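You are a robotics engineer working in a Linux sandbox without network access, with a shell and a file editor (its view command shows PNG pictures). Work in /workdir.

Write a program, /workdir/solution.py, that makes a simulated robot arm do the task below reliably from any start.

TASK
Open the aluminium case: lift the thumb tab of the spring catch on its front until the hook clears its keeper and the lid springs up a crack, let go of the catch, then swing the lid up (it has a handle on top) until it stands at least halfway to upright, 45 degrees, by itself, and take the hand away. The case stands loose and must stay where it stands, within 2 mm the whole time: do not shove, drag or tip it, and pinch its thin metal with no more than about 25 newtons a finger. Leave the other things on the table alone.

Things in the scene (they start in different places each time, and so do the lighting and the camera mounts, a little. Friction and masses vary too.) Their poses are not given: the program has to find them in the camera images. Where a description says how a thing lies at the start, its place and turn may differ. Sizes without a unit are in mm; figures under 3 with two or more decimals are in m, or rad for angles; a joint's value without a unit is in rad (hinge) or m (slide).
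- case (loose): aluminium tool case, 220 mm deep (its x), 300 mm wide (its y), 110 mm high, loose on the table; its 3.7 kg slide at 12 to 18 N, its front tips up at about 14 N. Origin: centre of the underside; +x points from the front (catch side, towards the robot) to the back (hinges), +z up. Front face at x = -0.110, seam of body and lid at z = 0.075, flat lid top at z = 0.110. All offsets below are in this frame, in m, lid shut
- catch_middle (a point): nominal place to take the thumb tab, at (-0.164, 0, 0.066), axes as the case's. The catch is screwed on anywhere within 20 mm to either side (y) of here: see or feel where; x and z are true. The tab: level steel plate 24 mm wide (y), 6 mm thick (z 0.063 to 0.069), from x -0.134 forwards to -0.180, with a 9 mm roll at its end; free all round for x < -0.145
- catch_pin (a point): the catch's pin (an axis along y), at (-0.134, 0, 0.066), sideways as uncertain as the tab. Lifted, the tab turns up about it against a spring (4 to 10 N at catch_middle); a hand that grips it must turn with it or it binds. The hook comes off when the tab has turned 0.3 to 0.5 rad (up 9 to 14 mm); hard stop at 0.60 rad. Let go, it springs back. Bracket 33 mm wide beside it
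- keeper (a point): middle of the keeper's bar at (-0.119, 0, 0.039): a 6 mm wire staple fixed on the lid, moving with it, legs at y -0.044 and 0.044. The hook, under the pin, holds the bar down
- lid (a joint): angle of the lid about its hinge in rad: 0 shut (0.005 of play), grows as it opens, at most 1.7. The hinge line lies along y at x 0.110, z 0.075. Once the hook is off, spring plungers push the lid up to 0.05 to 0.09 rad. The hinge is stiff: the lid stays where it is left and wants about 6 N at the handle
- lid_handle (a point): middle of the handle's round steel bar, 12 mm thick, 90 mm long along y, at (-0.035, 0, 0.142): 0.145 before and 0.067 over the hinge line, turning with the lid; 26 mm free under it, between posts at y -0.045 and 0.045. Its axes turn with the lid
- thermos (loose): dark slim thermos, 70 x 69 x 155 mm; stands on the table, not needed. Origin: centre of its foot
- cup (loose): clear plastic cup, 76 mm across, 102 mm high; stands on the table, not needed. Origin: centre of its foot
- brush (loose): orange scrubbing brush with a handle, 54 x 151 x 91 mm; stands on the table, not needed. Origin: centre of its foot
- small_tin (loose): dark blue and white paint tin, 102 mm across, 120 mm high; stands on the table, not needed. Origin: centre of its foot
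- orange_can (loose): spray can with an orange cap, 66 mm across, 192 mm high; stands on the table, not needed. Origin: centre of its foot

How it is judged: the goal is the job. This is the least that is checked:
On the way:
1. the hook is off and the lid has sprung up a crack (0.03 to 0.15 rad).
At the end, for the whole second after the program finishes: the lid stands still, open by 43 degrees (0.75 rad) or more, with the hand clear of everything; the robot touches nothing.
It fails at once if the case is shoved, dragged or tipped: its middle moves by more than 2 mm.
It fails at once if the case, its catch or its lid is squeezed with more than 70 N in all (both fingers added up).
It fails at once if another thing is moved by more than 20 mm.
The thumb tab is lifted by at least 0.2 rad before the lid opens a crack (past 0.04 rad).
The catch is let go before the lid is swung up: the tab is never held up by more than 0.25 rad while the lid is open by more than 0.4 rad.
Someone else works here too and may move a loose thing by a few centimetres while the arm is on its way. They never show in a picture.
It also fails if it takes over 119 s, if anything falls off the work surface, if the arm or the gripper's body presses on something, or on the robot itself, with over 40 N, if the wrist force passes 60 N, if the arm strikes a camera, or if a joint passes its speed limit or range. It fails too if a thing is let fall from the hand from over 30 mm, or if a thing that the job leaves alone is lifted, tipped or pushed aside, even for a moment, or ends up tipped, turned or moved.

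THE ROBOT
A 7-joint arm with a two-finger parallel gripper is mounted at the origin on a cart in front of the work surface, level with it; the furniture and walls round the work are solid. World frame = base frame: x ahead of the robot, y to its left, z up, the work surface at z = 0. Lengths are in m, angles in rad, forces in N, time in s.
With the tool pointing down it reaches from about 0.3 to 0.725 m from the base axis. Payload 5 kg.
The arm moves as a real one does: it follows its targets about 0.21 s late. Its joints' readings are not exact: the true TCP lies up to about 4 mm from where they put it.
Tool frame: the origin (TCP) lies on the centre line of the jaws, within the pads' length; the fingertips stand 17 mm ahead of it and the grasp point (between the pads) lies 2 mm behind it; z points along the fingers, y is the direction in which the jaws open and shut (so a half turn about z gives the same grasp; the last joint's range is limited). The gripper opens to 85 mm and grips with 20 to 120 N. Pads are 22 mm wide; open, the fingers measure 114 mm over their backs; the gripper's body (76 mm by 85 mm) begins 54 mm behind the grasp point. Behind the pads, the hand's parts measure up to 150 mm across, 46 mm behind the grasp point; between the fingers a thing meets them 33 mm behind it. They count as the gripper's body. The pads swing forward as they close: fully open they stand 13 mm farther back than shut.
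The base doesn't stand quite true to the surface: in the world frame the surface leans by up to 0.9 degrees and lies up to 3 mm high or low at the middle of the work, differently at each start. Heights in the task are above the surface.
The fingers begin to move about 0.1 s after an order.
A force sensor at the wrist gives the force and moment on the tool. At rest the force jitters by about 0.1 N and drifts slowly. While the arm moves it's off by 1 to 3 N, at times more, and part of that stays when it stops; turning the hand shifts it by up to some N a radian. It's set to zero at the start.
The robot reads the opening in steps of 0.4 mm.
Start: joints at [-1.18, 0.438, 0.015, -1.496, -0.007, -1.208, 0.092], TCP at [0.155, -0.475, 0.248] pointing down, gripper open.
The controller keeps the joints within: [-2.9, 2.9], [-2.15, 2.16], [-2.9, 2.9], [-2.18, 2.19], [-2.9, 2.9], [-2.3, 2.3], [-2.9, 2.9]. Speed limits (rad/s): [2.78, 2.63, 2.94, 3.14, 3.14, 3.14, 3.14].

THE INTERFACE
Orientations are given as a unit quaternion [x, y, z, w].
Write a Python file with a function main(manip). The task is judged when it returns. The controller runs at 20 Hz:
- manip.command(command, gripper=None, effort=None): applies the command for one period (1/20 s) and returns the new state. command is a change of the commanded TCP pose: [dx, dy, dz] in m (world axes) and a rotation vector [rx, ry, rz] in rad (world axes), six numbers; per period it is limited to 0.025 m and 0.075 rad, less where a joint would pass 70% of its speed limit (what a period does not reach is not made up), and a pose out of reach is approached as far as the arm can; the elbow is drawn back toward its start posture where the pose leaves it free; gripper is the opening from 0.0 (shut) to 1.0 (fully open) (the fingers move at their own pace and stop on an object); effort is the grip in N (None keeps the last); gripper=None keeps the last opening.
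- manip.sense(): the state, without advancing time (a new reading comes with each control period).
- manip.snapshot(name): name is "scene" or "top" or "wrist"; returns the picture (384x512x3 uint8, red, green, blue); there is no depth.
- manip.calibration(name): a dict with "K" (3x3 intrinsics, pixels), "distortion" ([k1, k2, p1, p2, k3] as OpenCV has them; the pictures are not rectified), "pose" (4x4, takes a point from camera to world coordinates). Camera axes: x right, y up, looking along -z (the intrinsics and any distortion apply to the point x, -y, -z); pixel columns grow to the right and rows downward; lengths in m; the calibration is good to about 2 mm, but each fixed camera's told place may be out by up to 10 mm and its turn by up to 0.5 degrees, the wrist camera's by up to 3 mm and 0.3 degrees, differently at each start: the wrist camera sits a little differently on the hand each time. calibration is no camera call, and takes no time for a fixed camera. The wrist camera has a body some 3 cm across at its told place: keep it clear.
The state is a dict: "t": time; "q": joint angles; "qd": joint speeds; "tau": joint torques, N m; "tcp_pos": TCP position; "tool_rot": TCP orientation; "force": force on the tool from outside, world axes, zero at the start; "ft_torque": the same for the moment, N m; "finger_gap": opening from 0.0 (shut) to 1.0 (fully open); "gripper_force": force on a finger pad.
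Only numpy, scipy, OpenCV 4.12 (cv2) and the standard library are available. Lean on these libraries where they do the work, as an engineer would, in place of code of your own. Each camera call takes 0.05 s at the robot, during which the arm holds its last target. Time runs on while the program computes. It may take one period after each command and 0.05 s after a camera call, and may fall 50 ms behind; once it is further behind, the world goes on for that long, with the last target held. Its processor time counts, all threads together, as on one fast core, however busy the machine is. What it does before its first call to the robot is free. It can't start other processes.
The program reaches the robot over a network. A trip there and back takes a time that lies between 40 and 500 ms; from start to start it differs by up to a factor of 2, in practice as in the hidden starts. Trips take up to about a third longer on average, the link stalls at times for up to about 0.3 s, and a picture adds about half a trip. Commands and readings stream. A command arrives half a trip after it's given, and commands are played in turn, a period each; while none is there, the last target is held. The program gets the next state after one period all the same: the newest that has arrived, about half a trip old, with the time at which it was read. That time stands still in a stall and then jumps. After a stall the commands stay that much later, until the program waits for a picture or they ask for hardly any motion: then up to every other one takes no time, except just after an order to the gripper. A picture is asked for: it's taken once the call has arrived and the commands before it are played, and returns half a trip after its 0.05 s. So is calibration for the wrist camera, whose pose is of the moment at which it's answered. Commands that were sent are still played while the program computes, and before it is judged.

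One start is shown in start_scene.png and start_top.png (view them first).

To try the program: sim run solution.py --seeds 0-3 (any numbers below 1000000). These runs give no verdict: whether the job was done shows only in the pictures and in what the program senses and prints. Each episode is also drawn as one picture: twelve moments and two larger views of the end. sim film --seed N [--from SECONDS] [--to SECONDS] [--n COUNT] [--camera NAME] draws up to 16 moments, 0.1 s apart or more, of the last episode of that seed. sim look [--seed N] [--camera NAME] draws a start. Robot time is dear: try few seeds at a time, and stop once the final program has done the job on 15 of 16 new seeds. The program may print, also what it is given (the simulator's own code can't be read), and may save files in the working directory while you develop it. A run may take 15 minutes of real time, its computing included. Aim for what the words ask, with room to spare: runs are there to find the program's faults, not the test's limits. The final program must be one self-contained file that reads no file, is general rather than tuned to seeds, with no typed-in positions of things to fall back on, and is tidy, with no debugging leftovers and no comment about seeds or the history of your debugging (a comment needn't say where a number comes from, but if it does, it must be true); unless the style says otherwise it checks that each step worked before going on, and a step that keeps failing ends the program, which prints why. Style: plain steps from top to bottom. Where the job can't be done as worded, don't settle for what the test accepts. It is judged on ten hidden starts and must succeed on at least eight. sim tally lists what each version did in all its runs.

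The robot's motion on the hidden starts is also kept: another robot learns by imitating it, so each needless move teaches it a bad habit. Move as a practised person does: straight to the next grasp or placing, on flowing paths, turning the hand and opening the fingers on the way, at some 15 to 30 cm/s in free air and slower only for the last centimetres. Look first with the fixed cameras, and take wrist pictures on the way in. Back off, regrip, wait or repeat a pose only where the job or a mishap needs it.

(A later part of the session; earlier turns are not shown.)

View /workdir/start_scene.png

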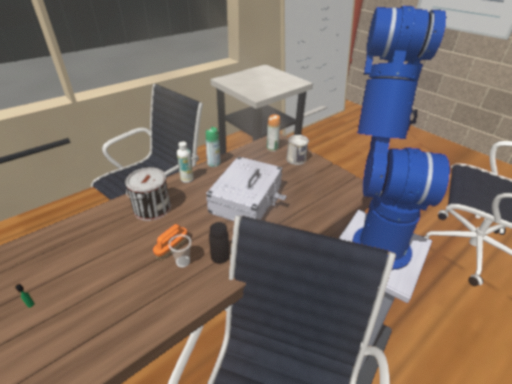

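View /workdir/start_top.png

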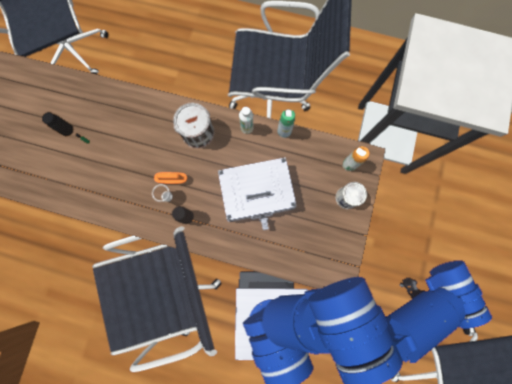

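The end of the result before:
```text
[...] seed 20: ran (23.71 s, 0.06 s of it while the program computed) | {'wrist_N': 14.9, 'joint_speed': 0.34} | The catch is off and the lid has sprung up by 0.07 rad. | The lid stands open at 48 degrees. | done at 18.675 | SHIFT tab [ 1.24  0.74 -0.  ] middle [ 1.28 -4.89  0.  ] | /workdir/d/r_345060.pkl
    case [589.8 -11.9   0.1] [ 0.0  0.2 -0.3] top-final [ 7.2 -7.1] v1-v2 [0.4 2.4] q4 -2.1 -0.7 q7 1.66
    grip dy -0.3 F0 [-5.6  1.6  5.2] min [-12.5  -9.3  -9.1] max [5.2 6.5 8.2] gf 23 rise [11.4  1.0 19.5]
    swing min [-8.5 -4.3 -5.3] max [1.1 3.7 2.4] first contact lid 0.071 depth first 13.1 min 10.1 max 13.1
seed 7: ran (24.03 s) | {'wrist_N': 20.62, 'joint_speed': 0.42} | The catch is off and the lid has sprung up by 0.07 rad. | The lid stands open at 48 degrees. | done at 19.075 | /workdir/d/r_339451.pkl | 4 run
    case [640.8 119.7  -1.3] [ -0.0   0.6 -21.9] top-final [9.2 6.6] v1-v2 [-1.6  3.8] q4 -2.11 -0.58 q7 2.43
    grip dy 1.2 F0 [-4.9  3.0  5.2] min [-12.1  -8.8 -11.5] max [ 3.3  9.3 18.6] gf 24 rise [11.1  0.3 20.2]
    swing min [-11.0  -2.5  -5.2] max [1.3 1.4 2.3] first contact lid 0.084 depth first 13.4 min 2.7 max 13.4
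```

```bash
cd /workdir; cat > tr.py <<'E'
from solution import *
import pickle,sys
np.set_printoptions(precision=1,suppress=True,linewidth=190,floatmode='fixed')
log,pics,cal,fits=pickle.load(open(sys.argv[1],'rb'))
c=Case(*[f for f in fits if f][-1]);st=int(sys.argv[2]); t0,t1=map(float,sys.argv[3:5])
C=pics[0][2]['tcp_pos']+np.cumsum([l[0][:3] for l in log],0)
for i,(cmd,g,s) in list(enumerate(log))[::st]:
    if not t0<s['t']<t1: continue
    R=c.rot.inv();z=R.apply(Rot.from_quat(s['tool_rot']).apply([0,0,1]))
    print('%.2f'%s['t'],'c',R.apply(C[i]-c.origin)*1e3,'m',R.apply(s['tcp_pos']-c.origin)*1e3,'tilt %.3f'%np.arctan2(z[0],-z[2]),'F',R.apply(s['force']),'g %.0f q4 %.2f'%(s['finger_gap']*85,s['q'][3]),'tau2 %.0f'%s['tau'][1],''.join('+' if v>.004 else '-' if v<-.004 else '0' for v in s['qd']))
E
python3 tr.py d/r_318225.pkl 2 6.3 15.5; echo; python3 tr.py d/r_339451.pkl 3 8 19;  python3 -c "
import pickle,cv2,numpy as np
I=[]
for n in (366296,318225,345060,339451):
    log,pics,cal,fits=pickle.load(open('d/r_%d.pkl'%n,'rb'))
    I.append(np.vstack([p[1][:,:,::-1] for p in pics[-2:]]))
cv2.imwrite('d/w.png',np.hstack(I))"
```

View /workdir/d/w.png

```text
6.38 c [-174.7  -12.3  103.5] m [-174.8  -12.4  105.2] tilt 0.179 F [-0.1 -0.1  0.1] g 50 q4 -2.08 tau2 -7 +0-++0-
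6.51 c [-174.6  -12.6  101.3] m [-174.6  -12.2  105.4] tilt 0.179 F [-0.2  0.0  0.0] g 50 q4 -2.08 tau2 -4 ++-+++-
6.60 c [-174.6  -13.0   97.4] m [-174.3  -12.3  105.3] tilt 0.179 F [-0.1  0.1  0.2] g 50 q4 -2.08 tau2 -5 ++-+++-
6.71 c [-174.6  -13.3   92.0] m [-174.3  -12.4  104.7] tilt 0.179 F [ 0.1  0.3 -0.1] g 50 q4 -2.07 tau2 -3 ++-+++-
6.82 c [-174.6  -13.5   85.8] m [-174.4  -12.4  103.3] tilt 0.179 F [-0.4  0.5  0.1] g 50 q4 -2.07 tau2 1 ++-+++-
6.90 c [-174.5  -13.6   80.2] m [-174.4  -12.5  101.3] tilt 0.178 F [0.4 0.0 0.5] g 50 q4 -2.07 tau2 4 ++-0++-
6.99 c [-174.5  -13.6   76.5] m [-174.3  -12.7   98.0] tilt 0.177 F [0.3 0.2 0.3] g 50 q4 -2.07 tau2 7 ++-0++-
7.10 c [-174.5  -13.6   75.1] m [-174.0  -12.7   92.7] tilt 0.177 F [-0.1 -0.3  0.5] g 50 q4 -2.07 tau2 2 ++-0++-
7.18 c [-174.5  -13.6   74.9] m [-173.9  -12.7   88.0] tilt 0.176 F [-0.5 -0.4  0.3] g 50 q4 -2.07 tau2 -7 ++-0++-
7.31 c [-174.5  -13.6   74.9] m [-174.0  -13.2   81.4] tilt 0.175 F [-0.0 -0.3 -0.2] g 50 q4 -2.07 tau2 -22 ++-0++-
7.40 c [-174.5  -13.6   74.9] m [-174.3  -13.8   78.0] tilt 0.174 F [-0.2  0.1 -0.3] g 50 q4 -2.07 tau2 -27 ++-0++-
7.52 c [-174.5  -13.6   74.9] m [-174.7  -14.7   75.9] tilt 0.173 F [-0.2 -0.1  0.1] g 50 q4 -2.07 tau2 -21 ++-0++-
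7.61 c [-174.5  -13.6   74.9] m [-175.0  -15.3   75.4] tilt 0.173 F [-0.1 -0.2  0.0] g 50 q4 -2.07 tau2 -14 ++-+++-
7.71 c [-174.5  -13.6   74.9] m [-174.6  -14.4   75.6] tilt 0.174 F [0.0 0.1 0.3] g 50 q4 -2.07 tau2 -11 ++-+++-
7.81 c [-174.5  -13.6   74.9] m [-174.3  -13.8   75.7] tilt 0.174 F [0.2 0.1 0.3] g 50 q4 -2.06 tau2 -12 ++-++0-
7.91 c [-174.5  -13.6   74.9] m [-174.3  -13.9   75.5] tilt 0.174 F [ 0.1 -0.2  0.1] g 50 q4 -2.06 tau2 -13 ++-++0-
8.00 c [-174.5  -13.6   74.9] m [-174.3  -13.9   75.4] tilt 0.174 F [-0.0 -0.0  0.2] g 50 q4 -2.06 tau2 -14 ++-++0-
8.12 c [-174.5  -13.6   74.9] m [-174.3  -13.8   75.4] tilt 0.174 F [ 0.1 -0.1  0.0] g 37 q4 -2.06 tau2 -13 ++-++0-
8.22 c [-174.5  -13.6   74.9] m [-174.3  -13.3   75.5] tilt 0.174 F [-5.7  5.8  5.8] g 23 q4 -2.05 tau2 -12 ++-+++-
8.31 c [-174.6  -13.6   74.9] m [-174.4  -13.1   75.5] tilt 0.174 F [-2.3 -0.1  4.2] g 23 q4 -2.05 tau2 -11 ++-++0-
8.39 c [-174.6  -13.6   75.1] m [-174.3  -13.2   75.5] tilt 0.174 F [-3.8  0.9  4.5] g 23 q4 -2.05 tau2 -11 ++-++0-
8.50 c [-174.6  -13.6   75.6] m [-174.3  -13.2   75.4] tilt 0.174 F [-4.5  0.7  5.5] g 23 q4 -2.05 tau2 -12 ++-++0-
8.61 c [-174.5  -13.6   76.5] m [-174.3  -13.1   75.4] tilt 0.174 F [-4.8 -0.8  6.5] g 23 q4 -2.05 tau2 -14 ++-++0-
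8.71 c [-174.3  -13.6   77.6] m [-174.4  -12.9   75.4] tilt 0.173 F [-0.8 -8.0  6.6] g 23 q4 -2.04 tau2 -18 00-++--
8.80 c [-173.9  -13.7   78.7] m [-174.4  -13.1   75.6] tilt 0.169 F [-2.1 -2.8  2.6] g 23 q4 -2.04 tau2 -39 -0+++--
8.91 c [-173.6  -13.7   79.9] m [-173.7  -13.6   75.3] tilt 0.157 F [-16.9   6.7  14.3] g 23 q4 -2.03 tau2 -84 -0+++--
9.00 c [-173.5  -13.6   81.1] m [-173.5  -13.5   74.6] tilt 0.138 F [-6.1  4.6 16.7] g 23 q4 -2.02 tau2 -99 --+++--
9.12 c [-173.2  -13.5   82.3] m [-173.2  -13.5   75.0] tilt 0.108 F [-4.2  6.6  0.1] g 23 q4 -2.00 tau2 -88 --+++--
9.21 c [-172.7  -13.5   83.4] m [-173.0  -13.5   75.8] tilt 0.082 F [-4.8  8.5 -0.6] g 23 q4 -1.99 tau2 -85 --+++--
9.31 c [-172.3  -13.4   84.6] m [-172.7  -13.5   76.8] tilt 0.053 F [-6.6  9.1 -0.8] g 23 q4 -1.97 tau2 -84 --+++--
9.41 c [-171.9  -13.3   85.7] m [-172.4  -13.4   77.9] tilt 0.024 F [-6.5  9.7 -1.1] g 23 q4 -1.95 tau2 -83 -0+++--
9.51 c [-171.4  -13.1   86.8] m [-172.1  -13.3   79.4] tilt -0.006 F [-6.0  8.8 -3.7] g 23 q4 -1.93 tau2 -64 -0+++--
9.61 c [-170.8  -13.0   87.9] m [-171.5  -13.2   81.7] tilt -0.034 F [-4.3  5.6 -8.7] g 23 q4 -1.91 tau2 -32 -0+++--
9.71 c [-170.2  -13.0   89.0] m [-170.5  -13.1   84.5] tilt -0.062 F [ -3.0   3.6 -11.2] g 23 q4 -1.89 tau2 -3 -++++--
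9.82 c [-169.4  -12.9   90.0] m [-169.6  -13.0   86.3] tilt -0.093 F [ -2.7   3.4 -11.5] g 23 q4 -1.87 tau2 -8 -++++--
9.91 c [-168.7  -12.9   91.0] m [-169.2  -13.0   87.1] tilt -0.120 F [ -2.9   3.2 -11.0] g 23 q4 -1.85 tau2 -15 -++++--
10.01 c [-167.9  -12.9   91.9] m [-168.6  -12.9   87.9] tilt -0.150 F [ -2.8   3.9 -10.4] g 23 q4 -1.82 tau2 -16 -++++--
10.11 c [-167.1  -12.8   92.9] m [-168.0  -12.8   88.9] tilt -0.179 F [-3.0  4.2 -8.9] g 23 q4 -1.80 tau2 -16 -++++--
10.21 c [-166.3  -12.8   93.7] m [-167.3  -12.8   89.9] tilt -0.209 F [-2.8  3.6 -7.8] g 23 q4 -1.77 tau2 -15 -++++--
10.30 c [-165.7  -12.7   94.3] m [-166.6  -12.7   90.8] tilt -0.236 F [-3.1  3.5 -6.0] g 23 q4 -1.75 tau2 -15 -++++--
10.41 c [-165.3  -12.7   94.7] m [-165.8  -12.6   91.7] tilt -0.268 F [-3.6  3.0 -6.9] g 23 q4 -1.73 tau2 -17 -++++--
10.51 c [-165.2  -12.6   94.9] m [-165.1  -12.6   92.5] tilt -0.297 F [-4.2  4.3 -5.7] g 23 q4 -1.70 tau2 -22 -++++--
10.61 c [-165.2  -12.6   94.9] m [-164.4  -12.5   93.1] tilt -0.323 F [-5.7  3.6 -4.0] g 23 q4 -1.68 tau2 -29 -++++--
10.70 c [-165.2  -12.5   94.9] m [-164.0  -12.5   93.5] tilt -0.342 F [-6.7  3.7 -2.2] g 23 q4 -1.66 tau2 -35 -++++--
10.81 c [-165.3  -12.5   95.0] m [-163.6  -12.5   93.8] tilt -0.357 F [-6.9  3.8 -1.4] g 23 q4 -1.65 tau2 -36 -++++--
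11.26 c [-165.4  -12.5   95.0] m [-163.1  -12.4   94.9] tilt -0.370 F [  5.7   0.9 -13.5] g 23 q4 -1.64 tau2 -30 -00++-0
11.37 c [-165.4  -12.5   95.0] m [-163.2  -12.3   94.9] tilt -0.370 F [  5.9   0.7 -13.7] g 23 q4 -1.64 tau2 -30 0000000
11.47 c [-165.4  -12.5   95.0] m [-163.2  -12.3   94.9] tilt -0.370 F [  6.2   0.4 -13.9] g 23 q4 -1.64 tau2 -29 0000000
11.56 c [-165.4  -12.5   95.0] m [-164.3  -12.6   95.3] tilt -0.374 F [ 0.0 -0.5 -0.3] g 30 q4 -1.64 tau2 -28 0000+-0
11.67 c [-165.4  -12.5   95.6] m [-164.6  -12.6   95.5] tilt -0.375 F [ 0.5  0.0 -0.2] g 46 q4 -1.64 tau2 -25 000++--
11.74 c [-165.3  -12.5   99.6] m [-164.7  -12.4   95.7] tilt -0.375 F [ 0.6  0.2 -0.3] g 50 q4 -1.64 tau2 -22 000++--
11.87 c [-164.2  -12.4  109.6] m [-164.8  -12.0   95.9] tilt -0.376 F [ 0.3 -0.0  0.0] g 50 q4 -1.63 tau2 -18 000++0-
11.97 c [-160.3  -12.0  125.1] m [-165.1  -11.7   96.0] tilt -0.377 F [0.1 0.2 0.1] g 63 q4 -1.63 tau2 -37 00-0+00
12.07 c [-151.9  -11.2  142.3] m [-165.5  -11.9   96.2] tilt -0.377 F [ 0.5  0.3 -0.3] g 78 q4 -1.63 tau2 -135 +--0+0+
12.16 c [-139.7  -10.0  157.3] m [-165.0  -12.1   99.1] tilt -0.373 F [-0.2  0.6 -0.1] g 85 q4 -1.64 tau2 -189 +---+0+
12.27 c [-125.4   -8.7  168.9] m [-163.9  -13.3  110.5] tilt -0.356 F [ 0.7  0.2 -0.0] g 85 q4 -1.64 tau2 -147 +---+0+
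12.38 c [-109.9   -7.3  177.3] m [-158.7  -12.7  126.4] tilt -0.324 F [-0.3 -0.5 -0.0] g 85 q4 -1.65 tau2 -112 +---+++
12.46 c [-94.2  -5.9 182.5] m [-151.3  -11.6  139.5] tilt -0.290 F [-0.9 -0.1  0.2] g 85 q4 -1.65 tau2 -91 +---+++
12.54 c [-78.8  -4.5 184.9] m [-142.1  -10.9  151.5] tilt -0.254 F [ 0.3 -1.2  1.7] g 85 q4 -1.65 tau2 -77 +--0+++
12.67 c [-64.3  -3.3 184.8] m [-127.2  -10.9  165.1] tilt -0.197 F [-0.6 -1.2 -0.8] g 85 q4 -1.65 tau2 -69 +--00++
12.76 c [-51.1  -2.3 182.5] m [-115.9   -9.8  171.9] tilt -0.156 F [-0.6 -0.6 -0.6] g 85 q4 -1.65 tau2 -69 +--+0++
12.85 c [-39.3  -1.4 178.6] m [-102.1   -8.3  177.0] tilt -0.109 F [-0.3  0.0  0.1] g 85 q4 -1.65 tau2 -69 +--+-++
12.94 c [-29.0  -0.8 173.5] m [-88.0  -7.0 180.0] tilt -0.060 F [-0.1 -1.0  0.4] g 85 q4 -1.65 tau2 -54 +0-+-++
13.07 c [-19.9  -0.4 167.7] m [-68.9  -4.7 184.2] tilt 0.012 F [-0.5 -1.7  0.8] g 85 q4 -1.65 tau2 21 ++-0-++
13.11 c [-12.0  -0.1 161.9] m [-62.7  -3.7 185.0] tilt 0.036 F [-0.5 -1.8  1.5] g 85 q4 -1.65 tau2 28 ++-0-++
13.27 c [ -5.2  -0.0 157.1] m [-41.1  -0.0 182.8] tilt 0.123 F [-0.1 -0.6  1.2] g 85 q4 -1.65 tau2 19 ++---++
13.38 c [  0.1  -0.0 154.0] m [-30.5   0.4 177.2] tilt 0.175 F [-0.1 -0.2 -0.3] g 85 q4 -1.65 tau2 -5 ++---++
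13.47 c [  3.3  -0.0 152.6] m [-23.0   0.6 171.9] tilt 0.215 F [-0.5 -0.9 -0.1] g 85 q4 -1.65 tau2 14 ++-0-++
13.57 c [  4.6  -0.0 152.1] m [-16.8   0.4 166.9] tilt 0.252 F [-0.2 -0.6  1.1] g 85 q4 -1.65 tau2 16 ++-0-++
13.67 c [  4.8  -0.0 152.1] m [-11.8  -2.4 160.2] tilt 0.286 F [-0.2 -1.0 -0.2] g 85 q4 -1.65 tau2 -12 ++-+-++
13.77 c [  4.8  -0.0 152.1] m [ -6.9  -3.8 155.6] tilt 0.316 F [-1.0  0.0  0.1] g 85 q4 -1.65 tau2 -47 ++-+-++
13.86 c [  4.8  -0.0 152.1] m [ -3.2  -3.3 153.6] tilt 0.337 F [-0.3  0.3 -0.2] g 85 q4 -1.64 tau2 -62 ++-+-++
13.95 c [  4.8  -0.0 152.1] m [ -1.1  -2.8 152.5] tilt 0.349 F [-0.4  0.2 -0.5] g 85 q4 -1.64 tau2 -57 ++-+-++
14.06 c [  4.8  -0.0 152.1] m [  0.9  -2.2 152.6] tilt 0.358 F [-1.2  0.2  0.1] g 85 q4 -1.64 tau2 -38 0+00-++
14.17 c [  5.0  -0.0 152.5] m [  3.8  -2.0 154.1] tilt 0.366 F [-0.6 -0.5 -0.1] g 85 q4 -1.64 tau2 -38 0000-++
14.28 c [  5.9  -0.0 154.1] m [  5.9  -1.8 155.2] tilt 0.372 F [-0.5 -0.0 -0.0] g 85 q4 -1.64 tau2 -52 -0+0-++
14.37 c [  7.7  -0.0 157.3] m [  6.0  -0.2 154.4] tilt 0.373 F [-0.5 -0.3 -0.4] g 85 q4 -1.64 tau2 -70 -0+0-++
14.47 c [ 10.5  -0.0 161.8] m [  5.6   1.7 152.7] tilt 0.371 F [-0.7  0.2  0.1] g 85 q4 -1.64 tau2 -102 -0+--0+
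14.57 c [ 13.9  -0.0 166.9] m [  5.7   1.2 151.4] tilt 0.369 F [-0.4 -0.2 -0.2] g 85 q4 -1.64 tau2 -123 --+--0+
14.67 c [ 17.7  -0.0 172.1] m [  7.3   1.1 153.0] tilt 0.368 F [-0.1  1.0  0.4] g 85 q4 -1.64 tau2 -117 --+0--0
14.75 c [ 21.7  -0.0 177.0] m [  6.6  -2.1 154.3] tilt 0.359 F [-1.4 -0.2 -0.7] g 85 q4 -1.64 tau2 -109 --++--0
14.86 c [ 25.9  -0.0 181.8] m [  8.0  -2.6 158.5] tilt 0.347 F [-6.0 -2.3 -3.9] g 85 q4 -1.62 tau2 -105 --++---
14.96 c [ 30.3  -0.0 186.5] m [ 11.4  -1.6 163.9] tilt 0.337 F [-9.5 -4.6 -0.2] g 85 q4 -1.61 tau2 -103 --++---
15.07 c [ 32.6  -0.0 188.7] m [ 15.1  -1.6 169.2] tilt 0.324 F [-12.9  -3.7   1.3] g 85 q4 -1.58 tau2 -100 --++---
15.16 c [ 32.4  -0.0 189.0] m [ 18.5  -1.5 173.7] tilt 0.313 F [-13.0  -4.2   2.5] g 85 q4 -1.57 tau2 -99 --++---
15.26 c [ 31.5  -0.0 190.1] m [ 22.6  -1.4 178.6] tilt 0.301 F [-14.3  -4.0   3.6] g 85 q4 -1.54 tau2 -98 --++---
15.36 c [ 29.4  -0.0 193.0] m [ 27.2  -0.9 183.4] tilt 0.290 F [-12.1  -3.0   2.9] g 85 q4 -1.52 tau2 -97 --++---
15.47 c [ 25.8  -0.0 198.8] m [ 30.9  -0.6 186.8] tilt 0.284 F [-11.2  -1.4   3.3] g 85 q4 -1.51 tau2 -100 --++---

8.06 c [-175.3   -8.4   74.7] m [-175.7   -9.3   75.3] tilt 0.260 F [-0.6  0.1  0.1] g 50 q4 -1.92 tau2 -20 ++-+++-
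8.21 c [-175.3   -8.4   74.7] m [-175.1   -8.6   75.6] tilt 0.261 F [-0.5  0.1 -0.0] g 50 q4 -1.92 tau2 -18 ++-++0-
8.36 c [-175.3   -8.4   74.7] m [-175.2   -8.8   75.3] tilt 0.261 F [-0.2 -0.0 -0.3] g 49 q4 -1.91 tau2 -20 ++-++0-
8.50 c [-175.3   -8.4   74.7] m [-175.2   -8.7   75.2] tilt 0.261 F [-0.3 -0.0 -0.2] g 28 q4 -1.91 tau2 -20 ++-++0-
8.66 c [-175.4   -8.4   74.7] m [-175.2   -7.4   75.4] tilt 0.262 F [-5.3  3.2  5.1] g 23 q4 -1.91 tau2 -17 ++-++0-
8.81 c [-175.4   -8.4   75.1] m [-175.2   -7.4   75.4] tilt 0.262 F [-5.0  1.9  4.8] g 23 q4 -1.90 tau2 -18 ++-++0-
8.96 c [-175.3   -8.4   76.3] m [-175.2   -7.3   75.4] tilt 0.262 F [-6.8  0.4  6.3] g 23 q4 -1.90 tau2 -20 ++-++0-
9.10 c [-175.0   -8.4   78.1] m [-175.3   -7.1   75.5] tilt 0.258 F [ 3.0 -5.8  0.0] g 23 q4 -1.90 tau2 -34 -0+++--
9.25 c [-174.6   -8.4   79.9] m [-174.5   -8.1   75.4] tilt 0.243 F [-12.3   7.9   8.3] g 23 q4 -1.88 tau2 -82 -0+++--
9.41 c [-174.3   -8.3   81.7] m [-174.2   -7.9   74.6] tilt 0.207 F [-7.5  6.2 12.8] g 23 q4 -1.85 tau2 -96 --+++--
9.54 c [-173.7   -8.2   83.5] m [-173.9   -7.9   75.4] tilt 0.170 F [-3.5  9.1 -1.1] g 23 q4 -1.83 tau2 -92 --+++--
9.71 c [-173.0   -8.0   85.2] m [-173.5   -7.8   77.2] tilt 0.121 F [-4.6  9.3 -2.0] g 23 q4 -1.79 tau2 -84 -0+++--
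9.87 c [-172.2   -7.8   86.9] m [-172.8   -7.7   80.7] tilt 0.076 F [-3.7  7.4 -8.7] g 23 q4 -1.75 tau2 -37 -0+++--
10.01 c [-171.2   -7.7   88.5] m [-171.5   -7.5   84.9] tilt 0.037 F [ -3.0   5.0 -10.6] g 23 q4 -1.71 tau2 -9 -++++--
10.14 c [-170.1   -7.6   90.0] m [-170.8   -7.4   86.4] tilt -0.003 F [ -3.0   4.8 -10.7] g 23 q4 -1.67 tau2 -20 -++++--
10.30 c [-168.9   -7.6   91.5] m [-169.9   -7.3   87.7] tilt -0.050 F [-3.7  5.0 -9.0] g 23 q4 -1.63 tau2 -23 -++++--
10.44 c [-167.7   -7.5   93.0] m [-169.0   -7.2   89.1] tilt -0.092 F [-3.9  4.4 -8.2] g 23 q4 -1.59 tau2 -22 -++++--
10.59 c [-166.7   -7.4   94.2] m [-168.0   -7.1   90.6] tilt -0.137 F [-4.6  4.3 -4.7] g 23 q4 -1.54 tau2 -22 -++++--
10.77 c [-166.1   -7.3   95.0] m [-166.7   -7.0   92.3] tilt -0.189 F [-5.3  3.4 -2.3] g 23 q4 -1.49 tau2 -24 -++++--
10.90 c [-166.0   -7.3   95.2] m [-165.8   -6.9   93.2] tilt -0.226 F [-6.8  3.5 -1.9] g 23 q4 -1.45 tau2 -33 -++++--
11.05 c [-166.1   -7.2   95.3] m [-165.1   -6.8   93.9] tilt -0.258 F [-8.4  3.5  1.1] g 23 q4 -1.41 tau2 -43 -++++--
11.21 c [-166.3   -7.1   95.4] m [-164.7   -6.8   94.3] tilt -0.275 F [-7.8  3.4  1.3] g 23 q4 -1.39 tau2 -42 -++++--
11.86 c [-166.3   -7.1   95.4] m [-164.2   -6.9   95.6] tilt -0.283 F [ 2.0  7.4 -9.4] g 23 q4 -1.38 tau2 -36 0000000
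12.00 c [-166.3   -7.1   95.4] m [-164.3   -7.2   95.7] tilt -0.283 F [ 0.3 -0.4 -0.4] g 25 q4 -1.38 tau2 -35 -0-00-0
12.17 c [-166.3   -7.1   96.0] m [-165.3   -8.0   95.9] tilt -0.286 F [-0.0  0.1  0.1] g 49 q4 -1.38 tau2 -32 00000-0
12.31 c [-166.1   -7.1  104.3] m [-165.8   -7.9   96.0] tilt -0.288 F [-0.1  0.1 -0.1] g 50 q4 -1.38 tau2 -28 0000+00
12.46 c [-162.3   -6.9  125.7] m [-165.6   -7.2   96.4] tilt -0.288 F [-0.1 -0.0  0.2] g 57 q4 -1.38 tau2 -33 000++00
12.61 c [-150.4   -6.2  150.5] m [-167.0   -5.8   96.5] tilt -0.291 F [-0.1  0.2 -1.1] g 78 q4 -1.38 tau2 -148 0--0+0+
12.76 c [-132.3   -5.1  168.9] m [-166.9   -6.5  104.5] tilt -0.277 F [-0.1  0.3 -1.1] g 85 q4 -1.40 tau2 -189 +---+++
12.91 c [-111.3   -3.9  180.1] m [-160.3   -7.4  127.1] tilt -0.224 F [-1.6  1.0  0.9] g 85 q4 -1.43 tau2 -118 +---+++
13.05 c [-89.6  -2.8 185.0] m [-147.9   -5.9  149.6] tilt -0.156 F [-0.6 -0.4 -0.3] g 85 q4 -1.45 tau2 -88 +---+++
13.20 c [-68.8  -1.8 184.7] m [-130.3   -4.9  167.3] tilt -0.075 F [-0.3 -0.6 -0.5] g 85 q4 -1.47 tau2 -80 +---+++
13.36 c [-50.0  -1.0 180.6] m [-108.7   -3.8  178.7] tilt 0.017 F [ 0.6 -0.9  0.2] g 85 q4 -1.49 tau2 -77 +---0++
13.50 c [-33.7  -0.4 174.2] m [-89.7  -1.7 183.0] tilt 0.100 F [-0.4 -0.2 -0.9] g 85 q4 -1.50 tau2 -65 +0--0++
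13.67 c [-19.8  -0.1 167.1] m [-66.3   0.1 187.9] tilt 0.208 F [ 0.0 -1.3 -0.4] g 85 q4 -1.53 tau2 28 ++---++
13.81 c [ -8.2  -0.0 161.6] m [-48.8   0.8 185.1] tilt 0.294 F [ 0.7 -0.5  0.6] g 85 q4 -1.54 tau2 25 ++---++
13.95 c [ -0.6  -0.0 159.3] m [-34.1   0.8 178.0] tilt 0.372 F [-0.8 -0.4 -0.5] g 85 q4 -1.56 tau2 24 ++---++
14.10 c [  2.0  -0.0 158.9] m [-21.3  -0.2 169.6] tilt 0.448 F [-0.2  0.1  0.6] g 85 q4 -1.56 tau2 13 ++-0-++
14.26 c [  2.2  -0.0 158.9] m [-12.1  -4.6 160.7] tilt 0.512 F [-0.7 -1.3  0.1] g 85 q4 -1.55 tau2 -45 ++-+0++
14.41 c [  2.2  -0.0 158.9] m [ -4.9  -3.7 158.5] tilt 0.555 F [0.3 0.3 0.0] g 85 q4 -1.54 tau2 -80 ++-+0++
14.57 c [  2.2  -0.0 158.9] m [ -2.1  -2.7 157.9] tilt 0.573 F [-0.2  0.0 -0.3] g 85 q4 -1.53 tau2 -56 ++-+-++
14.70 c [  2.5  -0.0 159.3] m [  0.6  -1.7 159.8] tilt 0.582 F [-0.4 -0.2  0.2] g 85 q4 -1.53 tau2 -33 000+-++
14.86 c [  4.2  -0.0 162.2] m [  3.1  -1.6 162.0] tilt 0.590 F [ 0.1 -0.0  0.5] g 85 q4 -1.53 tau2 -35 0000-++
15.01 c [  8.2  -0.0 168.4] m [  4.3  -1.0 162.9] tilt 0.594 F [ 0.2 -0.7  0.4] g 85 q4 -1.53 tau2 -60 00+0-0+
15.15 c [ 13.7  -0.0 176.0] m [  3.1   2.0 159.2] tilt 0.588 F [-0.3  0.2 -0.3] g 85 q4 -1.53 tau2 -132 --+0-0+
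15.31 c [ 19.8  -0.0 183.4] m [  3.3  -1.5 158.8] tilt 0.570 F [ 0.0 -0.6  0.0] g 85 q4 -1.52 tau2 -139 --++--0
15.46 c [ 26.3  -0.0 190.3] m [  8.8  -0.8 168.5] tilt 0.552 F [-3.1 -1.8 -5.0] g 85 q4 -1.49 tau2 -108 --++---
15.61 c [ 33.3  -0.0 196.9] m [ 14.0  -0.8 175.8] tilt 0.527 F [-6.9 -1.7 -2.8] g 85 q4 -1.46 tau2 -109 --++---
15.75 c [ 40.8  -0.0 203.0] m [ 19.4  -0.7 182.4] tilt 0.502 F [-9.4 -2.3  0.2] g 85 q4 -1.42 tau2 -108 --++---
15.89 c [ 48.7  -0.0 208.6] m [ 25.6  -0.6 189.2] tilt 0.478 F [-10.1  -1.7   1.3] g 85 q4 -1.38 tau2 -105 --++---
16.06 c [ 56.9  -0.0 213.7] m [ 33.6  -0.4 196.8] tilt 0.450 F [-9.8 -2.2  1.6] g 85 q4 -1.32 tau2 -104 --++---
16.21 c [ 65.5  -0.0 218.3] m [ 41.2  -0.3 203.1] tilt 0.424 F [-8.6 -1.5  1.4] g 85 q4 -1.27 tau2 -103 -0++---
16.37 c [ 74.3  -0.0 222.4] m [ 50.2   0.0 211.2] tilt 0.400 F [-3.3 -0.8 -5.2] g 85 q4 -1.21 tau2 -62 -0++---
16.51 c [ 83.5  -0.0 225.9] m [ 58.6   0.5 220.6] tilt 0.380 F [-3.0 -0.1 -3.1] g 85 q4 -1.15 tau2 -14 -+++---
16.66 c [ 92.9  -0.0 228.8] m [ 67.3   0.7 226.6] tilt 0.356 F [-2.8  0.9 -3.2] g 85 q4 -1.08 tau2 -24 -+++---
16.81 c [102.4  -0.0 231.1] m [ 76.1   0.9 230.3] tilt 0.329 F [-2.7  1.4 -3.2] g 85 q4 -1.01 tau2 -28 -+++---
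16.96 c [111.0  -0.0 232.7] m [ 85.3   0.8 234.1] tilt 0.304 F [-3.3  0.9 -3.5] g 85 q4 -0.93 tau2 -26 -+++---
17.10 c [115.9  -0.0 233.4] m [ 94.3   0.7 237.2] tilt 0.279 F [-3.1  1.1 -3.6] g 85 q4 -0.85 tau2 -25 -+++---
17.25 c [117.1  -0.0 233.5] m [103.9   0.8 239.8] tilt 0.255 F [-2.8  0.7 -2.9] g 85 q4 -0.76 tau2 -33 -+++---
17.42 c [117.0  -0.0 233.6] m [113.0   0.9 241.0] tilt 0.233 F [-4.0  0.0  1.4] g 85 q4 -0.66 tau2 -58 -+++---
17.56 c [116.1  -0.0 234.9] m [117.2   0.5 240.6] tilt 0.221 F [-3.9  0.6  0.9] g 85 q4 -0.61 tau2 -60 -+++---
17.72 c [112.8  -0.0 240.6] m [117.9  -0.4 237.9] tilt 0.213 F [ 0.1 -0.2 -0.0] g 85 q4 -0.59 tau2 -55 -+++--0
17.86 c [106.9  -0.0 253.5] m [117.3  -0.5 236.3] tilt 0.209 F [-0.1 -0.3 -0.0] g 85 q4 -0.59 tau2 -61 -0+0--0
18.01 c [ 99.3  -0.0 272.9] m [116.5   0.3 235.7] tilt 0.207 F [ 0.3 -0.2  0.4] g 85 q4 -0.59 tau2 -137 00+0--+
18.16 c [ 92.2  -0.0 292.3] m [112.4  -0.6 238.8] tilt 0.201 F [-0.0  0.2 -1.0] g 85 q4 -0.60 tau2 -166 0-+---+
18.32 c [ 88.6  -0.0 302.5] m [106.6  -2.7 256.9] tilt 0.204 F [-0.4 -0.6 -0.1] g 85 q4 -0.60 tau2 -131 0-+0--+
18.46 c [ 88.1  -0.0 304.1] m [ 99.0  -4.6 274.6] tilt 0.202 F [-0.6 -0.5  0.1] g 85 q4 -0.60 tau2 -114 +-++--+
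18.60 c [ 88.1  -0.0 304.1] m [ 93.4  -1.8 291.7] tilt 0.205 F [ 0.2 -0.2 -0.2] g 85 q4 -0.58 tau2 -110 +-++--+
```

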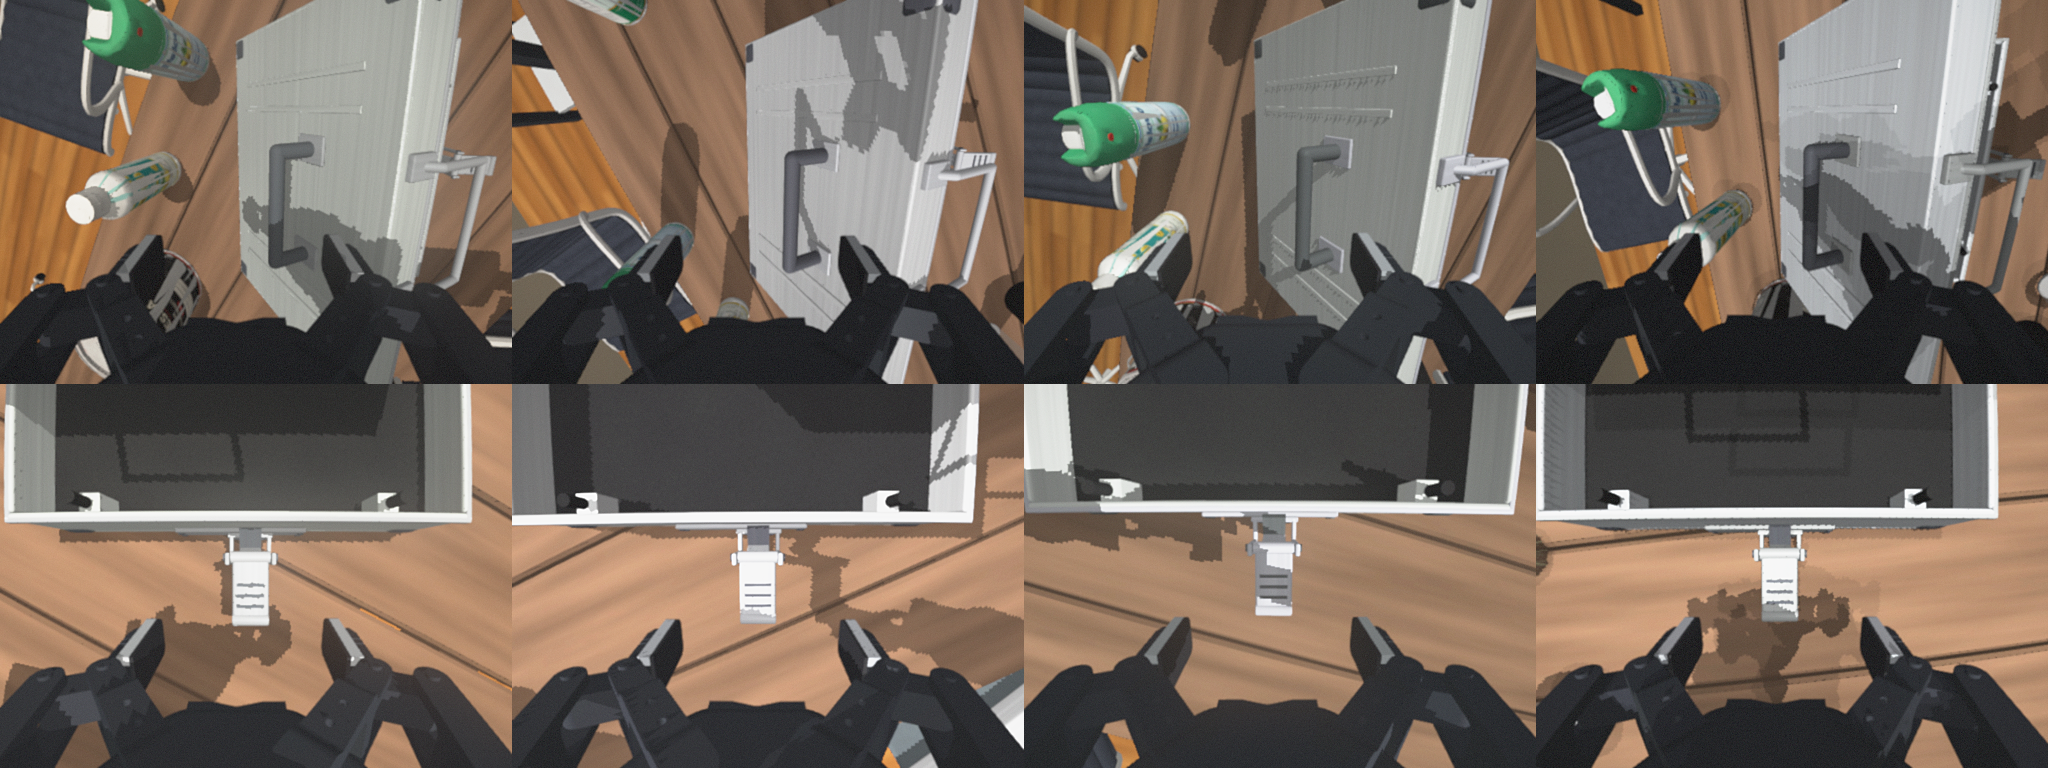

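```bash
cd /workdir; python3 - <<'E'
s=open('solution.py').read()
def rep(a,b):
    global s
    assert s.count(a)==1,a
    s=s.replace(a,b)
a=s.index("def measure_lid"); b=s.index("# ---------------------------------------------------------------- hand poses")
s=s[:a]+'''def best_angle(view, edges_at, angles):
    """The angle, of those given, at which the outline edges_at(angle) best matches the picture."""
    edges = np.concatenate([edges_at(angle) for angle in angles])
    fall = edge_profiles(view, view.metal(), edges, 1.5)[3].max(axis=1)
    return angles[np.sqrt(fall).reshape(len(angles), -1).mean(axis=1).argmax()]


def measure_crack(view, case):
    """The angle of the nearly shut lid, from its front edge."""
    return best_angle(view, lambda lid: case.lid_point(LID_FRONT, lid), np.arange(-0.012, 0.15, 0.004))


def measure_lid(view, case):
    """The angle of the raised lid, from its sides and the two flanks of the handle's dark bar."""
    half = case.rot.apply([0.0, 0.035, 0.0])

    def edges_at(lid):
        bar = case.lid_point(HANDLE, lid)
        across = np.cross(bar - view.pos, half)
        across /= np.linalg.norm(across)
        flanks = outline((flank - half, flank + half, -s * across, 16)
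                         for s in SIDES for flank in [bar + s * BAR_RADIUS * across])
        return np.r_[flanks, case.lid_point(LID_SIDES, lid)]

    return best_angle(view, edges_at, np.arange(0.04, 1.3, 0.01))


'''+s[b:]
rep('''        for p in np.linspace(start, end, count):
            rows += [p, p + 1e-3 * along, p + 1e-3 * np.array(outward)]
    return np.array(rows)''','''        rows.append(np.linspace(start, end, count)[:, None] + 1e-3 * np.array([(0, 0, 0), along, outward]))
    return np.concatenate(rows).reshape(-1, 3)''')
a=s.index("def reachable_tilt"); b=s.index("# ---------------------------------------------------------------- moving")
s=s[:a]+'''def reachable_tilt(pose_at, wanted, joints):
    """The tilt nearest to the wanted one at which pose_at(tilt) leaves the arm in an easy posture."""
    def misses(x):
        angles, tilt = x[:6], x[6]
        pos, frame = np.zeros(3), np.eye(3)
        for axis, link, angle in zip(AXES, LINKS, np.r_[angles, 0.0]):
            frame = frame @ cv2.Rodrigues(axis * angle)[0]
            pos += frame @ link
        goal, rot = pose_at(tilt)
        strain = angles - np.clip(angles, *EASY_POSTURE.T)
        return np.r_[pos - goal, 0.3 * (frame[:, 2] - rot.apply([0, 0, 1])), 0.1 * strain,
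                     0.01 * (tilt - wanted)]

    return least_squares(misses, np.r_[joints[:6], wanted], method="lm", xtol=1e-3).x[6]


'''+s[b:]
rep("ELBOW_RANGE = (-2.10, -0.55)\n","""# Ranges of the first six joints that keep the elbow upright and off its stops, and the wrist bent.
EASY_POSTURE = np.array([(-2.8, 2.8), (-2.0, 2.0), (0.0, 0.0), (-2.10, -0.55), (-1.0, 1.0), (-2.2, -0.25)])
""")
rep("TAB_HOLD = np.array([-0.173,","TAB_HOLD = np.array([-0.176,")
rep("(0.55, 0.62)","(0.53, 0.60)")
rep("BAR_DEPTH = 0.013  # of the handle's bar behind the fingertip","BAR_DEPTHS = (0.016, 0.009)  # of the handle's bar behind the fingertip: lid shut, lid open")
rep("0.31, 0.26, 0.60, 0.10\n","0.31, 0.18, 0.66, 0.10\nMIN_TILT = -0.41  # any farther and the wrist camera nears the handle\n")
rep("depth=BAR_DEPTH):","depth):")
rep('''    rot = tab_hand(case, tilt - turn)
    hold = case.catch_point(PIN + about_y(turn).apply(TAB_HOLD - PIN))
''','''    rot = tab_hand(case, max(tilt - turn, MIN_TILT))
    hold = case.catch_point(PIN + about_y(turn).apply(TAB_HOLD - PIN) - [TAB_RELIEF * turn, 0, 0])
''')
rep("TAB_GAP = 0.050\n","TAB_GAP = 0.050\nTAB_RELIEF = 0.0015  # m per rad of turn: on the exact arc the hand tends to push the case away\n")
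rep("progress((end - start) / 0.3)","progress((end - start) / 0.33, ramp=1.0)")
rep("handle_pose(case, 0.0, t, -0.02)","handle_pose(case, 0.0, t, 0.0)")
rep("handle_pose(case, LID_OPEN, t), OPEN_TILT","handle_pose(case, LID_OPEN, t, 0.0), OPEN_TILT")
rep('''        # The bar creeps towards the fingertip, so that friction lifts the lid and does not shove it.
        u = angle / LID_OPEN
        return handle_pose(case, angle, first + u * (last - first), BAR_DEPTH - 0.003 * u)
''','''        # The bar creeps towards the fingertip, so that friction lifts the lid and does not shove it.
        # The hand rights itself early, so that the shoulder does not reverse and stick.
        left = (1 - angle / LID_OPEN) ** 2
        return handle_pose(case, angle, last + left * (first - last),
                           BAR_DEPTHS[1] + left * (BAR_DEPTHS[0] - BAR_DEPTHS[1]))
''')
rep("progress((LID_OPEN - start) / 0.42)","progress((LID_OPEN - start) / 0.5, ramp=1.0)")
open('solution.py','w').write(s)

r=open('rec.py').read()
a=r.index("        _main(r); r.end"); b=r.index("    finally:")
r=r[:a]+'''        s0=m.sense(); ex={'cal':{n:m.calibration(n) for n in('top','scene')}}; r.cal['ex']=ex
        ex['a']={n:m.snapshot(n) for n in('top','scene')}
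        _main(r); print('done at',m.sense()['t'])
        arm=Arm(m); arm.move([np.array([.55,0,.47]),np.array([.4,-.3,.42]),s0['tcp_pos']],Rot.from_quat(s0['tool_rot']),speed=.55); arm.arrive(.01)
        ex['b']={n:m.snapshot(n) for n in('top','scene')}
'''+r[b:]
open('rec.py','w').write(r)

m=open('sm.py').read()
m=m.replace("for blk in","from shift import shift\nfor blk in")+"    if 'b' in cal.get('ex',{}): print('    SHIFT',*shift(cal['ex'],c))\n"
open('sm.py','w').write(m)
E
cat > shift.py <<'E'
from solution import *
from scipy.ndimage import gaussian_filter as gf
def shift(ex,c,dbg=None):
    """Case motion between two fixed-camera picture pairs: the tab alone (top), and tab + body (both)."""
    V={n:[View(ex[k][n],C['K'],C['distortion'],C['pose'][:3,3],Rot.from_matrix(C['pose'][:3,:3])) for k in 'ab'] for n,C in ex['cal'].items()}
    g=lambda *r:np.stack(np.meshgrid(*[np.arange(a,b+1e-6,.004) for a,b in r]),-1).reshape(-1,3)
    tab=g((-.2,-.145),(-.032,.032),(.069,.069))+[0,c.catch_y,0]
    side=[g((x,x+.07),(.15,.15),(-.02,.05)) for x in(-.14,-.07,0,.07)]
    def prep(v):
        im=v.image.astype(float);return gf((im[...,2]-im[...,0])/(im[...,2]+im[...,0]+1),.6)
    I={n:[prep(v) for v in V[n]] for n in V}
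    def res(p,parts):
        d=Case(c.point([p[0]*1e-3,p[1]*1e-3,0]),c.angles+[0,0,p[2]*1e-3/.17]);o=[]
        for n,P in parts:
            a,b=[map_coordinates(i,V[n][0].project(k.point(P))[:,::-1].T,order=3,prefilter=False) for i,k in zip(I[n],(c,d))]
            o.append((a-a.mean())-(b-b.mean())*a.std()/b.std())
        return np.concatenate(o)
    f=lambda fn,n:least_squares(fn,np.zeros(n)+.01,loss='soft_l1',f_scale=.005).x
    t=f(lambda p:res([*p,0],[('top',tab)]),2); t2=f(lambda p:res([*p,0],[('scene',tab)]),2)
    al=f(lambda p:res(p,[('top',tab),('scene',tab)]+[('scene',s) for s in side]),3)
    return 'tab(top)',t,'tab(scene)',t2,'middle',al[:2],'tab y %.1f'%(al[1]-al[2])
E
cat > t4.py <<'E'
from solution import *
import pickle,time
def mk(im,cal): return View(im,cal['K'],cal['distortion'],cal['pose'][:3,3],Rot.from_matrix(cal['pose'][:3,:3]))
for n in (366296,318225,345060,339451):
    log,pics,cal,fits=pickle.load(open('d/r_%d.pkl'%n,'rb'));c=Case(*fits[-1])
    s=pics[1][2];m=find_camera_mount(mk(pics[1][1],cal['wrist']),s['tcp_pos'],Rot.from_quat(s['tool_rot']))
    for p in pics[5:-1]:
        s=p[2];R=Rot.from_quat(s['tool_rot']);v=replace(m,image=p[1],pos=s['tcp_pos']+R.apply(m.pos),rot=R*m.rot);t=time.time();print(n,measure_lid(v,c),time.time()-t)
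    q=pics[4][2]['q'];t=time.time()
    print(np.round([reachable_tilt(lambda t:(c.point([-.15,0,.25]),tab_hand(c,t)),VIEW_TILT,pics[0][2]['q']),reachable_tilt(lambda t:tab_pose(c,0,t),TAB_TILT,pics[2][2]['q']),reachable_tilt(lambda t:handle_pose(c,0,t,0),HANDLE_TILT,q),reachable_tilt(lambda t:handle_pose(c,.95,t,0),OPEN_TILT,q)],2),time.time()-t)
E
OMP_NUM_THREADS=1 python3 t4.py
```

```text
366296 0.9600000000000002 0.07046747207641602
[0.31 0.18 0.59 0.17] 0.10713768005371094
318225 0.34 0.05903220176696777
318225 0.9500000000000002 0.06358003616333008
[0.31 0.17 0.54 0.1 ] 0.10871434211730957
345060 0.9500000000000002 0.05496716499328613
[0.31 0.11 0.5  0.1 ] 0.1194915771484375
339451 1.1400000000000003 0.037903785705566406
[0.31 0.18 0.59 0.21] 0.12026405334472656
```

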